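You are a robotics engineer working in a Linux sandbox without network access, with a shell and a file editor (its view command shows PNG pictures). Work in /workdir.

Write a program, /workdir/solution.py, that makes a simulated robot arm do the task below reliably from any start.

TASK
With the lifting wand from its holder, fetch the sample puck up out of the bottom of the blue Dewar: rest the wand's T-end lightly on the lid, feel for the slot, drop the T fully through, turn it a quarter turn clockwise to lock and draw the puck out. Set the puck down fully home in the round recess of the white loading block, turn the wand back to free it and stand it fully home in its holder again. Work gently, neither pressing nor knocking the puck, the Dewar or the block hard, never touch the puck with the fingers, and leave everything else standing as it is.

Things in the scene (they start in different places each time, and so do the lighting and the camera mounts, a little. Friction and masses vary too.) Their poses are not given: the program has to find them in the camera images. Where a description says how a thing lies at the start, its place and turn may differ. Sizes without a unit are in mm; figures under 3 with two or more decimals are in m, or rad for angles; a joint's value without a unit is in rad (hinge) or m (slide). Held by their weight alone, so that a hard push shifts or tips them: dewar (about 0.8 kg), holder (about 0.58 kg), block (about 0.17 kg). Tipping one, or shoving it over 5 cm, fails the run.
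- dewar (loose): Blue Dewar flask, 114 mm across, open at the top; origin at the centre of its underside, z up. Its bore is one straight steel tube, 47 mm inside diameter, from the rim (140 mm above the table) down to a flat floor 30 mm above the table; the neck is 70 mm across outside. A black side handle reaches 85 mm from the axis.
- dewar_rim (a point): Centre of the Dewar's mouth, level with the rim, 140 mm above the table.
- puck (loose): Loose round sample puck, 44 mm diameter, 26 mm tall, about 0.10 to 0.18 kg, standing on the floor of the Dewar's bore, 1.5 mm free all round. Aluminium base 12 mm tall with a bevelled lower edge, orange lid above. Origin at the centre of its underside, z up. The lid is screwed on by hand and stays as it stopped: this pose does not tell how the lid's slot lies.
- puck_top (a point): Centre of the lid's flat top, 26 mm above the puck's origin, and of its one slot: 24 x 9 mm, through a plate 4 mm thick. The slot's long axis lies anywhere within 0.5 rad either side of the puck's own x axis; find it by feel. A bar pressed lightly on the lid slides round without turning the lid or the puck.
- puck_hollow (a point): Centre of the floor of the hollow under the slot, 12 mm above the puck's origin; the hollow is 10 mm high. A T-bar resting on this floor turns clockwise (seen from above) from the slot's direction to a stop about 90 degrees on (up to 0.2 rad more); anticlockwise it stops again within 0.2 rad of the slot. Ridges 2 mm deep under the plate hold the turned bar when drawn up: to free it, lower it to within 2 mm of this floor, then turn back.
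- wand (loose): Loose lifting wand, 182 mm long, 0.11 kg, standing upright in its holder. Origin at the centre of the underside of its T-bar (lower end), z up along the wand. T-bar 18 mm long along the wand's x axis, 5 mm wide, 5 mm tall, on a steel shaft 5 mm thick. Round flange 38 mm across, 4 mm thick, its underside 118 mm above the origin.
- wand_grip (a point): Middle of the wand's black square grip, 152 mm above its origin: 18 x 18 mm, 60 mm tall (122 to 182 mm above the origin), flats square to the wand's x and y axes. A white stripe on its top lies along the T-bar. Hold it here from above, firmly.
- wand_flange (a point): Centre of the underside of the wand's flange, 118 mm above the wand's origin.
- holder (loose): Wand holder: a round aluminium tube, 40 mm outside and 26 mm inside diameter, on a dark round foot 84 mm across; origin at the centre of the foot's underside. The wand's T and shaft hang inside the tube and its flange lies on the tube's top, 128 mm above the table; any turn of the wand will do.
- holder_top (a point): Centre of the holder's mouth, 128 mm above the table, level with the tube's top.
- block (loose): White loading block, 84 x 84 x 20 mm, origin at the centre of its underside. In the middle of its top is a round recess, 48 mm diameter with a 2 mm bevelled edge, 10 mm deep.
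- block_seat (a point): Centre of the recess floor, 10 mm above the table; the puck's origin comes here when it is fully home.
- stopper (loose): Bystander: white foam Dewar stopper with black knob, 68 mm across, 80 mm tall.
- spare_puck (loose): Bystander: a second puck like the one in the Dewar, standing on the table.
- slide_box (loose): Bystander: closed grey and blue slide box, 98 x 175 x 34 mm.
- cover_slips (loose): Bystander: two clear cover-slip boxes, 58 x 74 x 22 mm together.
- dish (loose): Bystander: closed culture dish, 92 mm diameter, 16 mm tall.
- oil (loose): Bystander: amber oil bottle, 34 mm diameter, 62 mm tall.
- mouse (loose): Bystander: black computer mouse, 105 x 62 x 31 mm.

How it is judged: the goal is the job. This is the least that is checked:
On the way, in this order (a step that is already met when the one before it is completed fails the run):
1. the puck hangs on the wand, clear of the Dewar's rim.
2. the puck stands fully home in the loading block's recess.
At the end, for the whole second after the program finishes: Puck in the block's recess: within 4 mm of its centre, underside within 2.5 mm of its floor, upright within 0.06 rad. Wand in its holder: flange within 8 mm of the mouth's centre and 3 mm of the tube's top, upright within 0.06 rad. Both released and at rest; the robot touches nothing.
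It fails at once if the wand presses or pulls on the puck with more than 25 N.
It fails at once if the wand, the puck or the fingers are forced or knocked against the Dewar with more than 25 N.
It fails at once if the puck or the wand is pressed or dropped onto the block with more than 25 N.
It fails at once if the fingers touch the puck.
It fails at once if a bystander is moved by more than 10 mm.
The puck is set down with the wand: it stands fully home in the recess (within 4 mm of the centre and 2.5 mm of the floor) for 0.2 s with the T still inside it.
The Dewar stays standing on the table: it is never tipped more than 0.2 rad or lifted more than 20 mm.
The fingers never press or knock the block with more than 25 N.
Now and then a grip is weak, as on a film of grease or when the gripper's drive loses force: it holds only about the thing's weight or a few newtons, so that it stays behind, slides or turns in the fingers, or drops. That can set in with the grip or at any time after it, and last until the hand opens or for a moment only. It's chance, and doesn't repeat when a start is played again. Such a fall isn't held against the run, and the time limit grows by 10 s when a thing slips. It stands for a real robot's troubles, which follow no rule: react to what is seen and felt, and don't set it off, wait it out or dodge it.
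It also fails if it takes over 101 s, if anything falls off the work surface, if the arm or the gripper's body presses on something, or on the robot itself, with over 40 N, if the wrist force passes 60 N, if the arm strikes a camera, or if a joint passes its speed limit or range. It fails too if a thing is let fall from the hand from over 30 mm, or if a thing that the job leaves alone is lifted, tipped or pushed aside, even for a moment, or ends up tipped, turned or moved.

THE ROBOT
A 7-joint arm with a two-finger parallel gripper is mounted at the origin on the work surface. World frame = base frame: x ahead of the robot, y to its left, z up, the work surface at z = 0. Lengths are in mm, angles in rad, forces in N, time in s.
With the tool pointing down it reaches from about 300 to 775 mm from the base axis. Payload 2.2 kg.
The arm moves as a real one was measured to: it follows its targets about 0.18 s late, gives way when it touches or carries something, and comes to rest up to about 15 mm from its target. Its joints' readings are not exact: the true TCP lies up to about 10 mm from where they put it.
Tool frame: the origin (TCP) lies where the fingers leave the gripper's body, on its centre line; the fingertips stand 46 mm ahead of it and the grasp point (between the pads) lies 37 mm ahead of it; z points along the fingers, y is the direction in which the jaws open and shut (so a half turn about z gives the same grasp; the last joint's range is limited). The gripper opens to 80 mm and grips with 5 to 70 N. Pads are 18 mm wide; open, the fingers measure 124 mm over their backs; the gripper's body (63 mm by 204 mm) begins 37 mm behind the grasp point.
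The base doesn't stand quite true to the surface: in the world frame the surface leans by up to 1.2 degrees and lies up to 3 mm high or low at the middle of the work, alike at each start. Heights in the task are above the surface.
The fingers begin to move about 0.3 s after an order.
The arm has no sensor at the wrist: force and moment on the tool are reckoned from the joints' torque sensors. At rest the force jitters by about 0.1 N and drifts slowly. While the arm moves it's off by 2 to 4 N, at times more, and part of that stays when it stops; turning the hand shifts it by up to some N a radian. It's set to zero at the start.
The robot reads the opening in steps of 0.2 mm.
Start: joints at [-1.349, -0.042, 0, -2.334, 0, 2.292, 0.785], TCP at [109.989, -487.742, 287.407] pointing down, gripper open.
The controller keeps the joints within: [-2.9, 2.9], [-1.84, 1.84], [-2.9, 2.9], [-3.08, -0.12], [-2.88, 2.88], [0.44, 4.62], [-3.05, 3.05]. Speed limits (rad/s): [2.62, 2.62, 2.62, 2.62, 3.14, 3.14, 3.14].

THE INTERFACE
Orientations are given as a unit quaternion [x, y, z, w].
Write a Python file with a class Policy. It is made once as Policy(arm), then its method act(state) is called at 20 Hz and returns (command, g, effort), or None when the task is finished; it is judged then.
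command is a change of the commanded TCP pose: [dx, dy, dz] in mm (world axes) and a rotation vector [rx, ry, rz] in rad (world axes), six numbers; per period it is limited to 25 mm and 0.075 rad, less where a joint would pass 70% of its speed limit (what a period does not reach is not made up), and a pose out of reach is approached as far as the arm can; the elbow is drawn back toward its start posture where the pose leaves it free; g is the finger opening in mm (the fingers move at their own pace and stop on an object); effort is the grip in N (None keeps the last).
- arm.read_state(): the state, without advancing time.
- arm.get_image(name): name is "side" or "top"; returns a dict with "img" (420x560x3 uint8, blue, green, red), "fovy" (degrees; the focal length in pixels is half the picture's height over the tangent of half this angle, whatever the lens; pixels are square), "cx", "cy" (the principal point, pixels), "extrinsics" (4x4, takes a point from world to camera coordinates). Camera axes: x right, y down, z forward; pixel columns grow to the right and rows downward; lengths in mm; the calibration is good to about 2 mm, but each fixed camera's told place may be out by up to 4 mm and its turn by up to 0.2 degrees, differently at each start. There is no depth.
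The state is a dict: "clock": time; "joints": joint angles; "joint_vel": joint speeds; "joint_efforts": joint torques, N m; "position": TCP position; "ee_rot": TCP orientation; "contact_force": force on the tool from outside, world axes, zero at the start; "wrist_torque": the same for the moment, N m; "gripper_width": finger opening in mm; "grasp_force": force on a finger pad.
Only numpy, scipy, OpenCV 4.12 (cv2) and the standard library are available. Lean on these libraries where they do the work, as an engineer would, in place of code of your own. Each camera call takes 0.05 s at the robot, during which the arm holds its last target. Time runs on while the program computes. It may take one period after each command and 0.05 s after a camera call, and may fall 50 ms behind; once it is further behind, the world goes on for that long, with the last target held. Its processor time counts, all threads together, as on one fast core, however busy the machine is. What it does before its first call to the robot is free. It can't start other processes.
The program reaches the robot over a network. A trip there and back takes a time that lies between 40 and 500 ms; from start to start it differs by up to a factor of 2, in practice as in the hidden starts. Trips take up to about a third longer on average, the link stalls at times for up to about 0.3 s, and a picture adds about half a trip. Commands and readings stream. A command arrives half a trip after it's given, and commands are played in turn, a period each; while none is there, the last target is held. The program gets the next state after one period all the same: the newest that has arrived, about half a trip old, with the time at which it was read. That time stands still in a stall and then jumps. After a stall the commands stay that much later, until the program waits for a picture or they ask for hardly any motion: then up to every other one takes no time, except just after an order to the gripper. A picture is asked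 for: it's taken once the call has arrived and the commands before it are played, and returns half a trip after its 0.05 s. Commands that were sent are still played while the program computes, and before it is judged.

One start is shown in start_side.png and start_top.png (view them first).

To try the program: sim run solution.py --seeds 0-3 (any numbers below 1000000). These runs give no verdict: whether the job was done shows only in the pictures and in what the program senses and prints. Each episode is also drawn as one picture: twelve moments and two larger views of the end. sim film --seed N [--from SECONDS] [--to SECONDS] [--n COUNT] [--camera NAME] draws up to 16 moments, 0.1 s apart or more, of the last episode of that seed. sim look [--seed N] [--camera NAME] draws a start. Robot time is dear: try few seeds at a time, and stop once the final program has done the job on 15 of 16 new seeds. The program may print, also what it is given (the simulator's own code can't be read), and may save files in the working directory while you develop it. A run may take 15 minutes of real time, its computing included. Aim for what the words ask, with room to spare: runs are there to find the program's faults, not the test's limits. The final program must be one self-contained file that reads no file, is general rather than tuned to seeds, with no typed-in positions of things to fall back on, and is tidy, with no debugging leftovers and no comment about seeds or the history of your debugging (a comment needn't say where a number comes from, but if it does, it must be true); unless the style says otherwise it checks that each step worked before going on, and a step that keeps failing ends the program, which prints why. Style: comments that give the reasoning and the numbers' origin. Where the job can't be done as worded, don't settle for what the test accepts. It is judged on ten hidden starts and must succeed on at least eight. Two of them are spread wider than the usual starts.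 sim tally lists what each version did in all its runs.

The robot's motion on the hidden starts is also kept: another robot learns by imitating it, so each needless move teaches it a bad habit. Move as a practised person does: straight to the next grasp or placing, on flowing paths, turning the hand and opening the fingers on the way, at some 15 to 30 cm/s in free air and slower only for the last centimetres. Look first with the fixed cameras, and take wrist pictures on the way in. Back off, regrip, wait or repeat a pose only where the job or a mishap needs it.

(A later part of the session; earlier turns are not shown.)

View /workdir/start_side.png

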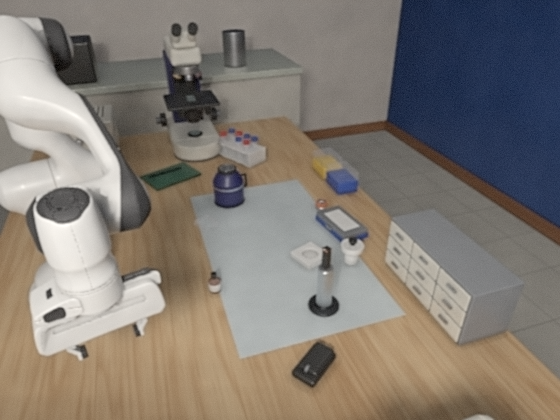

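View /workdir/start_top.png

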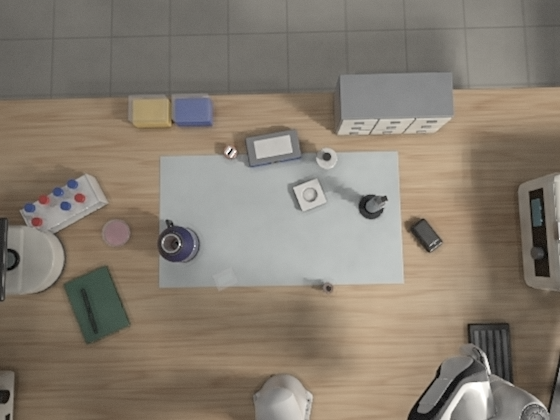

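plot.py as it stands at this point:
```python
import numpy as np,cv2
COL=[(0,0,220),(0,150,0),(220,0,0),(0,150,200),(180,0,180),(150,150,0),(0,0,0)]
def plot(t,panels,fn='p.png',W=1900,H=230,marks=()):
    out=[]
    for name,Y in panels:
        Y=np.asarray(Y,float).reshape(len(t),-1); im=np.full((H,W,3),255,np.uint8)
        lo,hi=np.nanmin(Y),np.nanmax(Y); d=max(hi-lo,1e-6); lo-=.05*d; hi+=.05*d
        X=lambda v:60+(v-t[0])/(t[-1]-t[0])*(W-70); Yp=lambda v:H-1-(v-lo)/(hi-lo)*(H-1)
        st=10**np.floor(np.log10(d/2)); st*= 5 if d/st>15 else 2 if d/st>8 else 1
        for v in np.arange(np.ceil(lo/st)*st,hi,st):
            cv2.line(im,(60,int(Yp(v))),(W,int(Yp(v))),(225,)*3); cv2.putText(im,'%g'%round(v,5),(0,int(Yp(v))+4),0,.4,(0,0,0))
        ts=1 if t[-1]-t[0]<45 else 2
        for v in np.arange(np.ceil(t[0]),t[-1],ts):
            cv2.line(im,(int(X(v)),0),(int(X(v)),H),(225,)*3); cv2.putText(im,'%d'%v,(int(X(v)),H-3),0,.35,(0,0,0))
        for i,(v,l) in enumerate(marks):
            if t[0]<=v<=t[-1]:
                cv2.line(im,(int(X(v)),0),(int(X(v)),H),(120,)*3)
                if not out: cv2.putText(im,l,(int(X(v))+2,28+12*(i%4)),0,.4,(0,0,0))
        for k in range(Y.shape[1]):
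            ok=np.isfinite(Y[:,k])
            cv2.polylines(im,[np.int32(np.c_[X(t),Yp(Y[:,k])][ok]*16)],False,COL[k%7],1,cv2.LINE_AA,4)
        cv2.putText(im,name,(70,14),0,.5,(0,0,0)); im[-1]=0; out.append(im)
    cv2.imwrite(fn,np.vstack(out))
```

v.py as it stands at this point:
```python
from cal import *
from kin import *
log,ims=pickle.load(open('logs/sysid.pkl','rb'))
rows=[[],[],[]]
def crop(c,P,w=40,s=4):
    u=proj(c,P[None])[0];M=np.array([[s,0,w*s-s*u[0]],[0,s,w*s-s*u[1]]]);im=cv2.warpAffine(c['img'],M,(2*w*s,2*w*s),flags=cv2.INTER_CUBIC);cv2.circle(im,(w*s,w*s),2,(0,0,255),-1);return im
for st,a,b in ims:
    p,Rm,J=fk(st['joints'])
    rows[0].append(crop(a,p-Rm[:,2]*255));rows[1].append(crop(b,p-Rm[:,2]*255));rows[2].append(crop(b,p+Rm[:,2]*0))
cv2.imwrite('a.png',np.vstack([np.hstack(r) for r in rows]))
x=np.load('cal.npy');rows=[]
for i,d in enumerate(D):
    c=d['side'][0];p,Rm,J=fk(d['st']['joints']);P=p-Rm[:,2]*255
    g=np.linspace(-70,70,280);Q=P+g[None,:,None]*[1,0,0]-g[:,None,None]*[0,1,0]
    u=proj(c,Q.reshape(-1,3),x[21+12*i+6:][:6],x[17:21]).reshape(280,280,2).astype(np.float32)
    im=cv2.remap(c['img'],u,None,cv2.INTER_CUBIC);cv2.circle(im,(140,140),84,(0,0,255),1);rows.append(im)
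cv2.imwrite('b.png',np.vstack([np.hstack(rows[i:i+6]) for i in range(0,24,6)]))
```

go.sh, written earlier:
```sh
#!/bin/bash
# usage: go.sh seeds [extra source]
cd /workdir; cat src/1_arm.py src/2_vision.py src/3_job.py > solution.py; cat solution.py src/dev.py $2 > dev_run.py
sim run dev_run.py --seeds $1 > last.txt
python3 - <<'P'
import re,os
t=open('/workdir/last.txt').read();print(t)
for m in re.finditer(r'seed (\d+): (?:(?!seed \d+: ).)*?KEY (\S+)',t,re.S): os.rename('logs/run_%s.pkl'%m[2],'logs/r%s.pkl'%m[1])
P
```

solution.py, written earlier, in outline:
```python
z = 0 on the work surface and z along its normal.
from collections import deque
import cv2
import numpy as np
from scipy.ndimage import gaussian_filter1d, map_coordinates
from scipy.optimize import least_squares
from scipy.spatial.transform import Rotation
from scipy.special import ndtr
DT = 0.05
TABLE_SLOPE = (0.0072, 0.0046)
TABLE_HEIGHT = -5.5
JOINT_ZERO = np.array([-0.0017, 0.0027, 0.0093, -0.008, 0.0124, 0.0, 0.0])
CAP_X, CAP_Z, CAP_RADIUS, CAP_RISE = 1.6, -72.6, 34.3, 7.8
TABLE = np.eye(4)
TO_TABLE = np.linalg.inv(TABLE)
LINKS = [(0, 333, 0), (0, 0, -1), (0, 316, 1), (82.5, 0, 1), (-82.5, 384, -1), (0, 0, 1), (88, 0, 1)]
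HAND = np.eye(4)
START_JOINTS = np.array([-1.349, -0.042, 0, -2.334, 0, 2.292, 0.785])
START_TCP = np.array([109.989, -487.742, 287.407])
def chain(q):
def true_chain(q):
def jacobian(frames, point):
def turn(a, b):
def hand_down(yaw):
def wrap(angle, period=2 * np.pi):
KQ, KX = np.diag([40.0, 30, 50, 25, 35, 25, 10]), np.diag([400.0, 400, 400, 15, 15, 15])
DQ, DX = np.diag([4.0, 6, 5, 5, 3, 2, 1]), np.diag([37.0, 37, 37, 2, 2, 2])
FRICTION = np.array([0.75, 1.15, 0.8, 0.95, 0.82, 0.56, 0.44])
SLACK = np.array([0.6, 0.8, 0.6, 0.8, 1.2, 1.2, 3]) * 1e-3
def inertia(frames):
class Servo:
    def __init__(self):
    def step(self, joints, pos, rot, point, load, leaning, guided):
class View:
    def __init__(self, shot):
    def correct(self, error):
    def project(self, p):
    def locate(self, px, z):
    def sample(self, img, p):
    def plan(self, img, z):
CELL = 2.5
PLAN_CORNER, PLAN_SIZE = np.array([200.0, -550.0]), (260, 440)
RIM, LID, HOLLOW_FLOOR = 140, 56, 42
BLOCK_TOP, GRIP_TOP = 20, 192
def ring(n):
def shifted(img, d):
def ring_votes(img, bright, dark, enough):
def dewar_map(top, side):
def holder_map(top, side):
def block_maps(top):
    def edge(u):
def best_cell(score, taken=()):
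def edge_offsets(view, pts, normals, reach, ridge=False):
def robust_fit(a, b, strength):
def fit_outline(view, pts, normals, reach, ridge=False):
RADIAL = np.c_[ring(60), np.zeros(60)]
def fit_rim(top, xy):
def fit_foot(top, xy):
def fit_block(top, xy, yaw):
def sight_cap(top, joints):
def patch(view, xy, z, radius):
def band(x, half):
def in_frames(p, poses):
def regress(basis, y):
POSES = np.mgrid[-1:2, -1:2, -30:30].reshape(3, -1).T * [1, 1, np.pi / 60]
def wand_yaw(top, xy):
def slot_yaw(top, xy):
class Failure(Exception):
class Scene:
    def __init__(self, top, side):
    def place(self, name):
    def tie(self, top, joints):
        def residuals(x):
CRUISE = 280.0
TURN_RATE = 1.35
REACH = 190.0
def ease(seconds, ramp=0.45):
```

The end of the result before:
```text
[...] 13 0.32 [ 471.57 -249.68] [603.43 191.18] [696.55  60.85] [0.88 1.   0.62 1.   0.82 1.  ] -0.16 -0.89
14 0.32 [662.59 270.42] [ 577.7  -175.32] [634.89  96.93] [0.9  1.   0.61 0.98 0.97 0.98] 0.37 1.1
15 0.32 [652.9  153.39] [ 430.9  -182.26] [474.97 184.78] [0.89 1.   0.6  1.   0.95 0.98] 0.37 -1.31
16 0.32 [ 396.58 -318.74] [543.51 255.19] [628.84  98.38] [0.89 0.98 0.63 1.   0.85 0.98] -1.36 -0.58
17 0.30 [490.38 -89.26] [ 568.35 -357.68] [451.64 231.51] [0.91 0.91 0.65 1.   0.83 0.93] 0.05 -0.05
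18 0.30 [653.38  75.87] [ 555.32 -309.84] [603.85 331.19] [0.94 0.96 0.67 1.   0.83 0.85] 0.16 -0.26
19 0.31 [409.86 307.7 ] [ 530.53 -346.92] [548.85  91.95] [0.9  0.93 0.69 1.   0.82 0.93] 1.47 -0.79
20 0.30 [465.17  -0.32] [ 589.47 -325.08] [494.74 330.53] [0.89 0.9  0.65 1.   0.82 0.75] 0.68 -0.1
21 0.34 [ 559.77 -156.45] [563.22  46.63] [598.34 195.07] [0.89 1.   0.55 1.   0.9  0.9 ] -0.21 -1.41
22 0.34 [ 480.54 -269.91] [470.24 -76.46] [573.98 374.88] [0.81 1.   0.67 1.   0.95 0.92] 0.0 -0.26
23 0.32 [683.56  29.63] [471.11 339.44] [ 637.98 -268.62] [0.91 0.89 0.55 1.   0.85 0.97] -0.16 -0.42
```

```bash
cd /workdir; ./go.sh 1 src/cal.py; cp logs/r1.pkl logs/cal1.pkl; cat > show.py <<'E'
import sys,pickle,numpy as np
from plot import plot
from solution import *
log,shots,notes=pickle.load(open('logs/r%s.pkl'%sys.argv[1],'rb'))
t=np.array([l['st']['clock'] for l in log]);a,b=(float(sys.argv[2]),float(sys.argv[3])) if len(sys.argv)>2 else (0,999)
log=[l for l,x in zip(log,t) if a<=x<=b];t=t[(t>=a)&(t<=b)]
G=lambda k:np.array([l['st'][k] for l in log]);A=np.array([l['aim'] for l in log]);T=np.array([l['tip'] for l in log]);H=np.array([true_chain(q)[7] for q in G('joints')])
zmax=float(sys.argv[4]) if len(sys.argv)>4 else 250
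plot(t,[('z',np.c_[T[:,2],A[:,2]].clip(0,zmax)),('xy err',(T-np.r_[A[:1].repeat(4,0),A[:-4]])[:,:2].clip(-6,6)),('yaw',np.c_[T[:,3],A[:,3]]),('tilt',H[:,:2,2]),('F',G('contact_force')),('trim',[l['trim'] for l in log]),('grip',np.c_[G('gripper_width'),G('grasp_force')])],marks=notes,H=200)
E
python3 show.py 1
cat > v.py <<'E'
from solution import *
import pickle
log,shots,notes=pickle.load(open('logs/cal1.pkl','rb'));rows=[]
for n,im,st,w in shots:
    if n=='side' and w=='cal':
        v=View(im);h=true_chain(st['joints'])[7];p=h[:3,3]+190*h[:3,2]
        d=p-v.eye;d[2]=0;d/=np.linalg.norm(d);r=np.array([d[1],-d[0],0]);s=np.arange(-40,40,.4);z=np.arange(200,-30,-.4)
        P=p+s[None,:,None]*r-z[:,None,None]*h[:3,2]
        im=np.dstack([v.sample(v.bgr[...,c],P) for c in range(3)]).clip(0,255).astype(np.uint8);im[::6,100]=(0,0,255)
        for zz in(0,120): im[int((200-zz)/.4),::6]=(0,255,255)
        rows.append(im)
cv2.imwrite('a.png',np.hstack(rows))
E
python3 v.py
```

View /workdir/p.png

View /workdir/a.png

```text
seed 1: ran (38.48 s, 0.3 s of it while the program computed)
  peaks (forces smoothed over 0.04 s; joint_speed as a share of its limit): {'wrist_N': 3.83, 'joint_speed': 0.48}
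  printed:
      0.4 to wand      tip-aim [-0.38  1.64 -1.15 -0.  ] z 98.6 w 80.6 gf 0
      3.7 down         tip-aim [ 0.09  1.13 -1.72  0.  ] z 38.3 w 49.9 gf 0
      5.2 close        tip-aim [-0.85  0.45  0.55 -0.  ] z 10.5 w 33.9 gf 0
      5.9 gripped      tip-aim [-0.39 -0.09  0.68 -0.  ] z 10.7 w 17.6 gf 60
      8.5 cal          tip-aim [ 0.37  1.25  0.01 -0.01] z 160.0 w 17.6 gf 60
     11.0 cal          tip-aim [0.63 0.36 0.23 0.01] z 160.2 w 17.6 gf 60
     13.5 cal          tip-aim [-0.13 -0.73  0.22  0.01] z 160.2 w 17.6 gf 60
     15.6 cal          tip-aim [-0.99 -0.05 -0.16  0.  ] z 159.8 w 17.6 gf 60
     18.1 cal          tip-aim [-0.08  0.17 -0.25 -0.01] z 159.8 w 17.6 gf 60
     20.6 cal          tip-aim [-0.92 -0.65 -0.12 -0.01] z 159.9 w 17.6 gf 60
     23.7 cal          tip-aim [ 0.82 -1.6  -0.62  0.  ] z 159.4 w 17.6 gf 60
     26.2 cal          tip-aim [ 1.21 -0.03  0.51  0.01] z 160.5 w 17.6 gf 60
     28.7 cal          tip-aim [ 0.45 -0.49  0.77  0.  ] z 160.8 w 17.6 gf 60
     32.9 over holder  tip-aim [-0.61  0.72 -0.19 -0.  ] z 144.8 w 17.6 gf 60
     35.1 home         tip-aim [ 1.65  0.23  4.99 -0.  ] z 10.7 w 17.6 gf 60
    scene [array([463.2, 141.4]), array([ 479. , -263.6]), array([613.4, 126.6])] [0.87 1.   0.58 0.97 0.82 0.95] -0.36651914291880916 0.2617993877991494 [ 3.1180e+00 -1.8288e+00 -7.5520e-01 -1.5000e-03 -2.7000e-03  8.0000e-04]
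    KEY 1331.354
seed 1 drawn, picture: /workdir/pics/film_29_1.png
1 run
```

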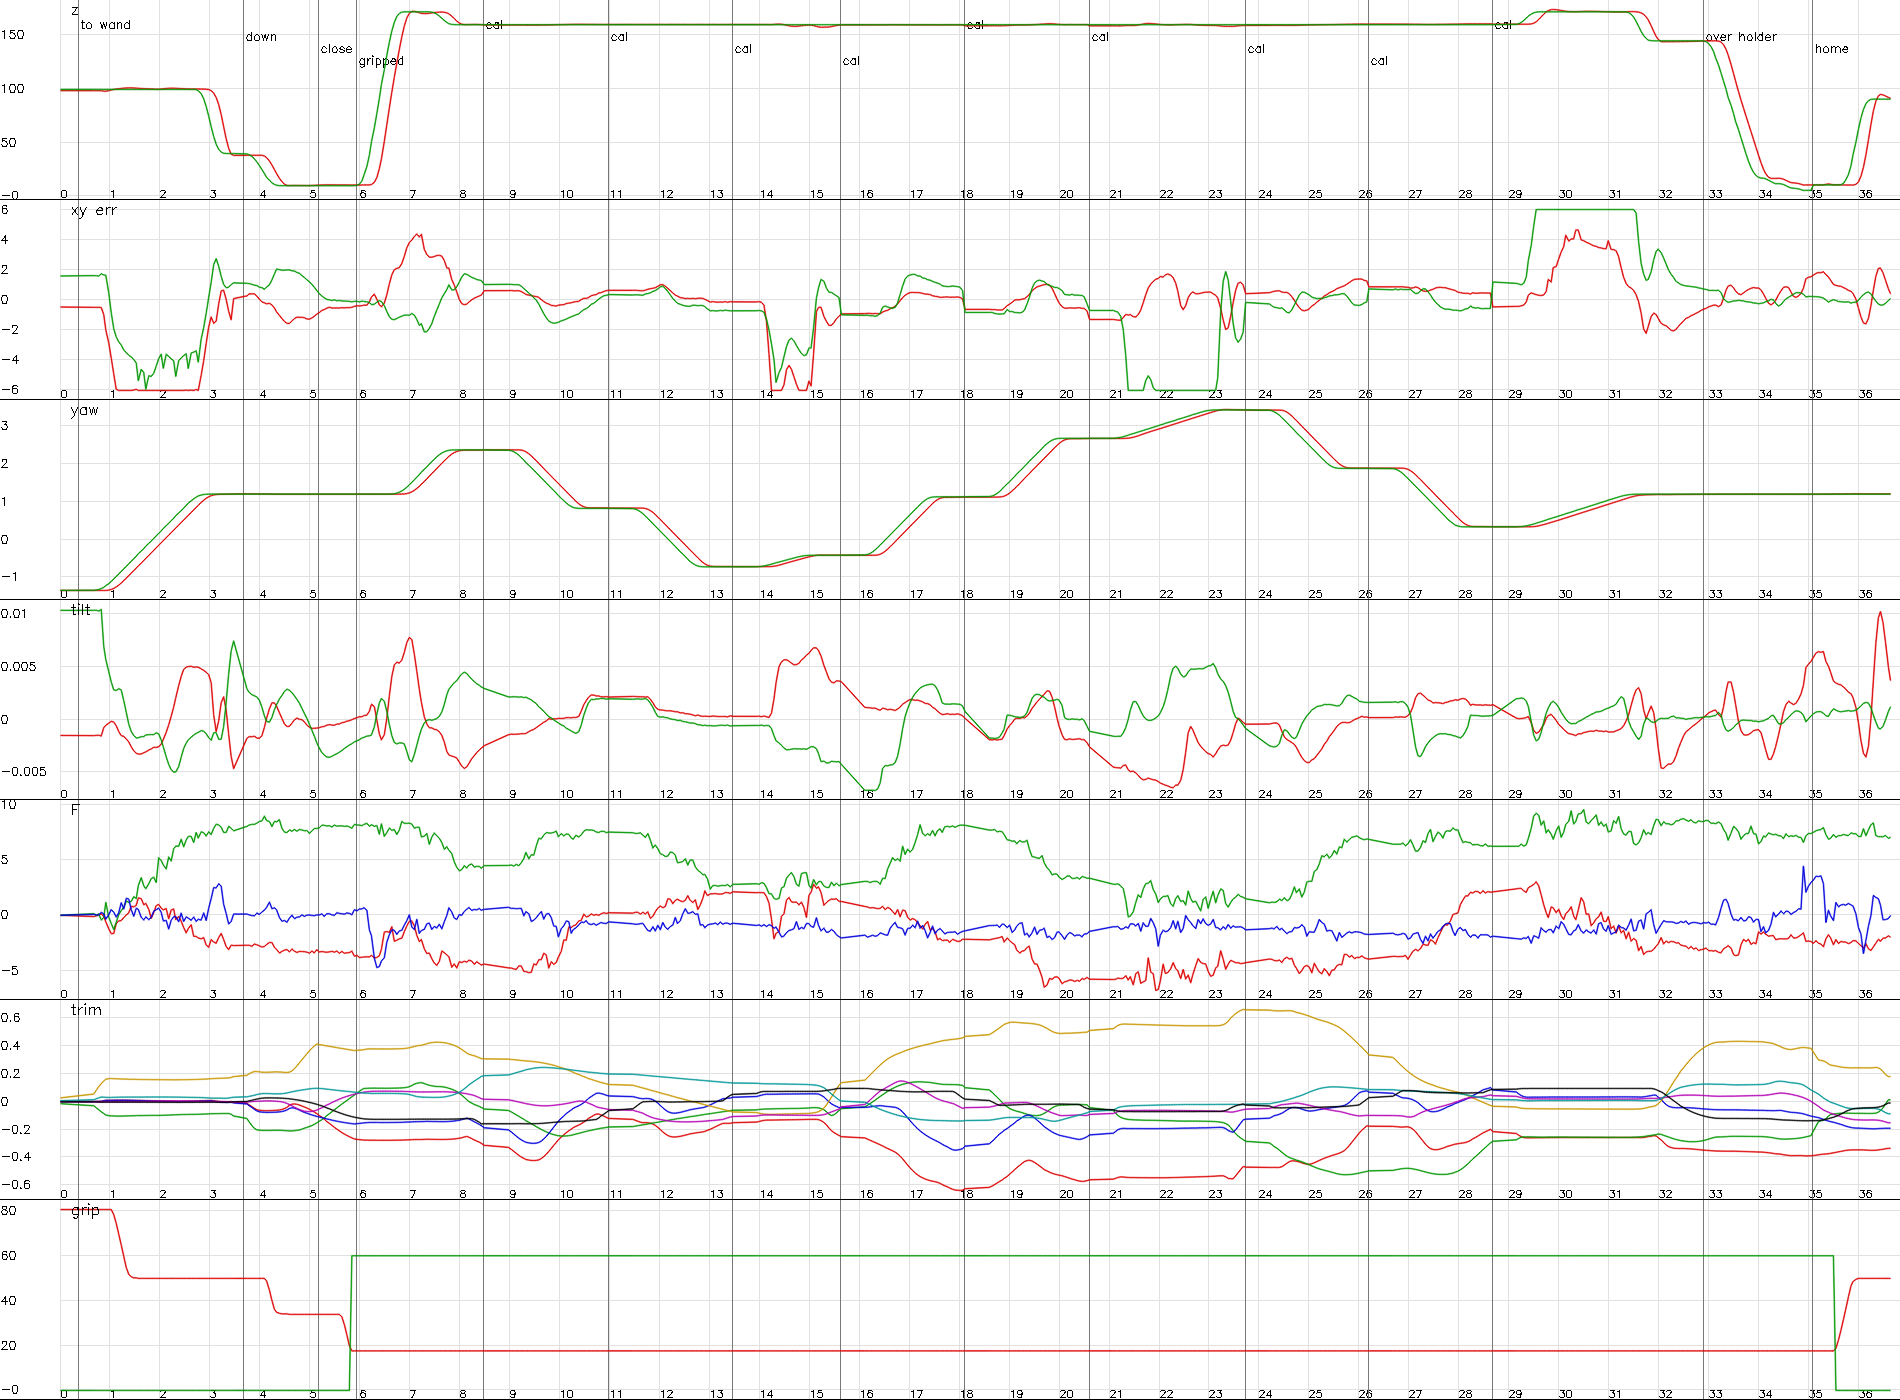

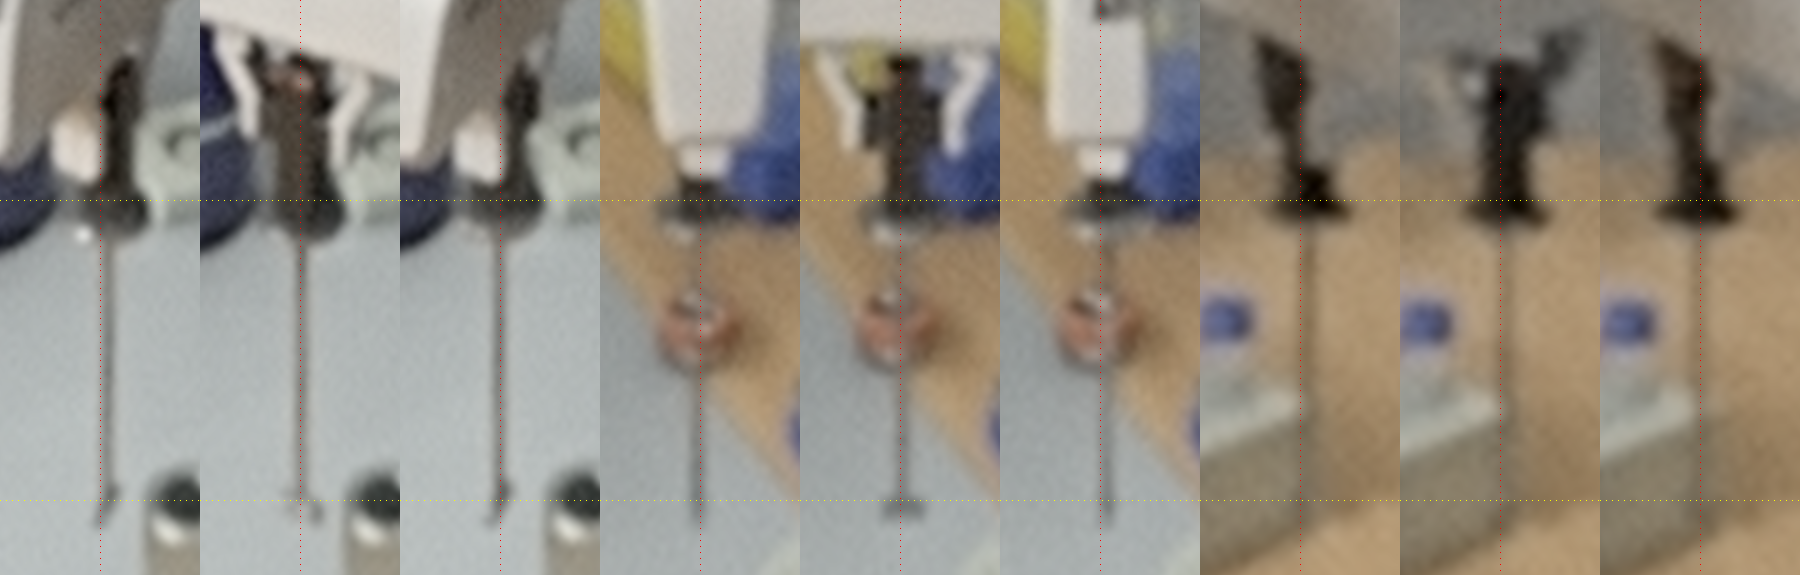

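```bash
cd /workdir; cat > c3.py <<'E'
from solution import *
import solution as S,pickle,copy,sys
np.set_printoptions(precision=4,suppress=True,linewidth=200)
X=np.load('cal.npy')
def pr(v,P,d,ci):
    k=X[13+4*ci:][:4];x=P@v.told[:3,:3].T+v.told[:3,3]-d[:3];x=x@Rotation.from_rotvec(d[3:]).as_matrix().T
    x=x[...,:2]/x[...,2:];x=x*(1+k[0]*(x**2).sum(-1,keepdims=True));return x*v.f*(1+k[1])+v.c+k[2:]
caps=[];wands=[]
for st,a,b in pickle.load(open('logs/sysid.pkl','rb'))[1][1:]: caps.append((1,st['joints'],View(a)))
for st,a,_,b in pickle.load(open('logs/tour.pkl','rb'))[1][1:]: caps.append((8,st['joints'],View(a)))
log,shots,notes=pickle.load(open('logs/cal1.pkl','rb'));bg=View(shots[1][1])
for n,im,st,w in shots[2:]:
    if n=='top': caps.append((1,st['joints'],View(im)))
    elif w=='cal': wands.append((st['joints'],View(im)))
C=[]
for s,q,v in caps:
    v.correct(X[21+12*s:][:6]);c,px,sh=sight_cap(v,q);C.append((s,q,v,px))
W=[]
for q,v in wands:
    v.correct(X[27+12:][:6]);h=true_chain(q)[7];p=h[:3,3]+190*h[:3,2]
    d=p-v.eye;d[2]=0;d/=np.linalg.norm(d);r=np.array([d[1],-d[0],0]);s=np.arange(-12,12,.1);o=[]
    df=cv2.GaussianBlur(v.bgr-bg.bgr,(0,0),.3)
    for z0 in (10,32,54,76):
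        P=p+s[None,:,None]*r-np.arange(z0,z0+22.)[:,None,None]*h[:3,2]
        pf=np.array([v.sample(df[...,c],P).mean(0) for c in range(3)]).T@[.114,.587,.299]
        g=gaussian_filter1d(pf,22,order=2)*22**2;j=g[50:-50].argmax()+50
        if g[j]>2.5: W.append((q,v,z0+11,v.project(p+s[j]*r-(z0+11)*h[:3,2])));o.append(s[j])
        else: o.append(np.nan)
    print(np.array(o))
qg=[l['st']['joints'] for l in log if l['st']['clock']>=[t for t,w in notes if w=='gripped'][0]][0]
sc=Scene(View(shots[0][1]),bg)
def cap(q,x):
    f=(TO_TABLE@chain(np.r_[q[:6]+x[:6],0]))[6];return f[:3,3]+f[:3,:3]@[x[7],0,x[8]]
def wand(q,x,z):
    h=(TO_TABLE@chain(q+x[:7]))[7];return h[:3,3]+h[:3,:3]@[x[9]+x[11]*(152-z),x[10]+x[12]*(152-z),190-z]
cam=lambda s,ci,x:X[21+12*s+6*ci:][:6]+x[13+6*{(1,0):0,(8,0):1,(1,1):2}[s,ci]:][:6]
def parts(x):
    a=np.array([pr(v,cap(q,x),cam(s,0,x),0)-px for s,q,v,px in C])
    b=np.array([(lambda e,t:(e[0]*t[1]-e[1]*t[0])/np.linalg.norm(t))(pr(v,wand(q,x,z),cam(1,1,x),1)-px,pr(v,wand(q,x,z+1),cam(1,1,x),1)-pr(v,wand(q,x,z),cam(1,1,x),1)) for q,v,z,px in W])
    p=wand(qg,x,120);c=pr(sc.top,np.r_[p[:2],4],cam(1,0,x),0)-sc.marks['holder'][0]
    h=(TO_TABLE@chain(qg+x[:7]))[7];tl=(wand(qg,x,100)-wand(qg,x,0))/100
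    return a,b,c,tl@h[:3,0]
def res(x):
    a,b,c,tl=parts(x)
    return np.r_[a.ravel()/.15,b/.2,c/.25,tl/.003,x[:7]/.012,x[10]/.2,x[12]/.002,x[13:]/np.tile([1,1,1,.0007,.0007,.0004],3)]
x=np.r_[JOINT_ZERO,CAP_X,CAP_Z,np.zeros(22)]
F=least_squares(res,x,x_scale='jac',loss='soft_l1');x=F.x
print(x[:13],np.sqrt(np.diag(np.linalg.inv(F.jac.T@F.jac)))[:13],x[13:].reshape(3,6),sep='\n')
a,b,c,tl=parts(x);print(a.T.round(2),b.round(2),c,tl,sep='\n')
for q in (qg,wands[4][0],wands[7][0]):
    A=(TO_TABLE@chain(q+x[:7]))[7];B=true_chain(q)[7];print(A[:3,3]+190*A[:3,2]-B[:3,3]-190*B[:3,2],turn(A,B))
E
python3 c3.py
```

```text
[3.1 3.3 3.7 3.7]
[0.8 0.9 1.1 1. ]
[ 0.2 -0.   0.1  0.2]
[-1.1 -0.8  nan  1.8]
[0.9 0.8 0.3 1. ]
[2.3 2.6 nan 4.5]
[0.9 2.  2.2 2.2]
[0.6 1.9 1.5 1.6]
[ 0.1 -0.8 -1.3 -1.3]
[ -0.0027   0.0027   0.0108  -0.0073   0.0144  -0.0005  -0.       1.2834 -74.2249  -2.011   -0.0009   0.0019  -0.0002]
[0.0008 0.0016 0.001  0.0015 0.0015 0.0036 0.012  0.7757 0.7333 0.3552 0.1581 0.0032 0.0016]
[[-0.1353  1.2229  1.6378  0.0001  0.0002  0.    ]
 [ 0.2736 -0.103  -0.1241 -0.0001 -0.0006  0.0001]
 [-2.2282  0.0973 -0.1104  0.0001  0.0003  0.    ]]
[[-0.06  0.34  0.17 -0.02 -0.03  0.05  0.1   0.01  0.    0.1   0.05 -0.19 -0.1   0.01 -0.09 -0.35  0.03  0.05  0.03  0.02  0.04 -0.02 -0.3  -0.03 -0.02  0.04]
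 [ 0.09 -0.02 -0.02 -0.27 -0.2  -0.   -0.12  0.    0.01  0.2  -0.01 -0.01 -0.04  0.09 -0.07 -0.04  0.02  0.04  0.05  0.02  0.05  0.07  0.01  0.05  0.07 -0.11]]
[-0.09 -0.02  0.15  0.13 -0.07 -0.02  0.08  0.04 -0.01 -0.08 -0.01  0.05 -0.1   0.02  1.08 -0.   -0.05 -0.26  0.01 -0.14 -0.05  0.66 -0.27  0.02  0.05  0.03 -0.21  0.13 -0.    0.01  0.33  0.07 -0.07
 -0.08]
[-0.1282  0.0133]
-0.0019438516515583172
[0.5159 0.4743 0.2311] [ 0.0013 -0.0009 -0.0011]
[0.3681 0.862  0.3226] [ 0.0022 -0.0008 -0.0004]
[-0.3391  0.9141  0.2669] [ 0.0023  0.0009 -0.0003]
```

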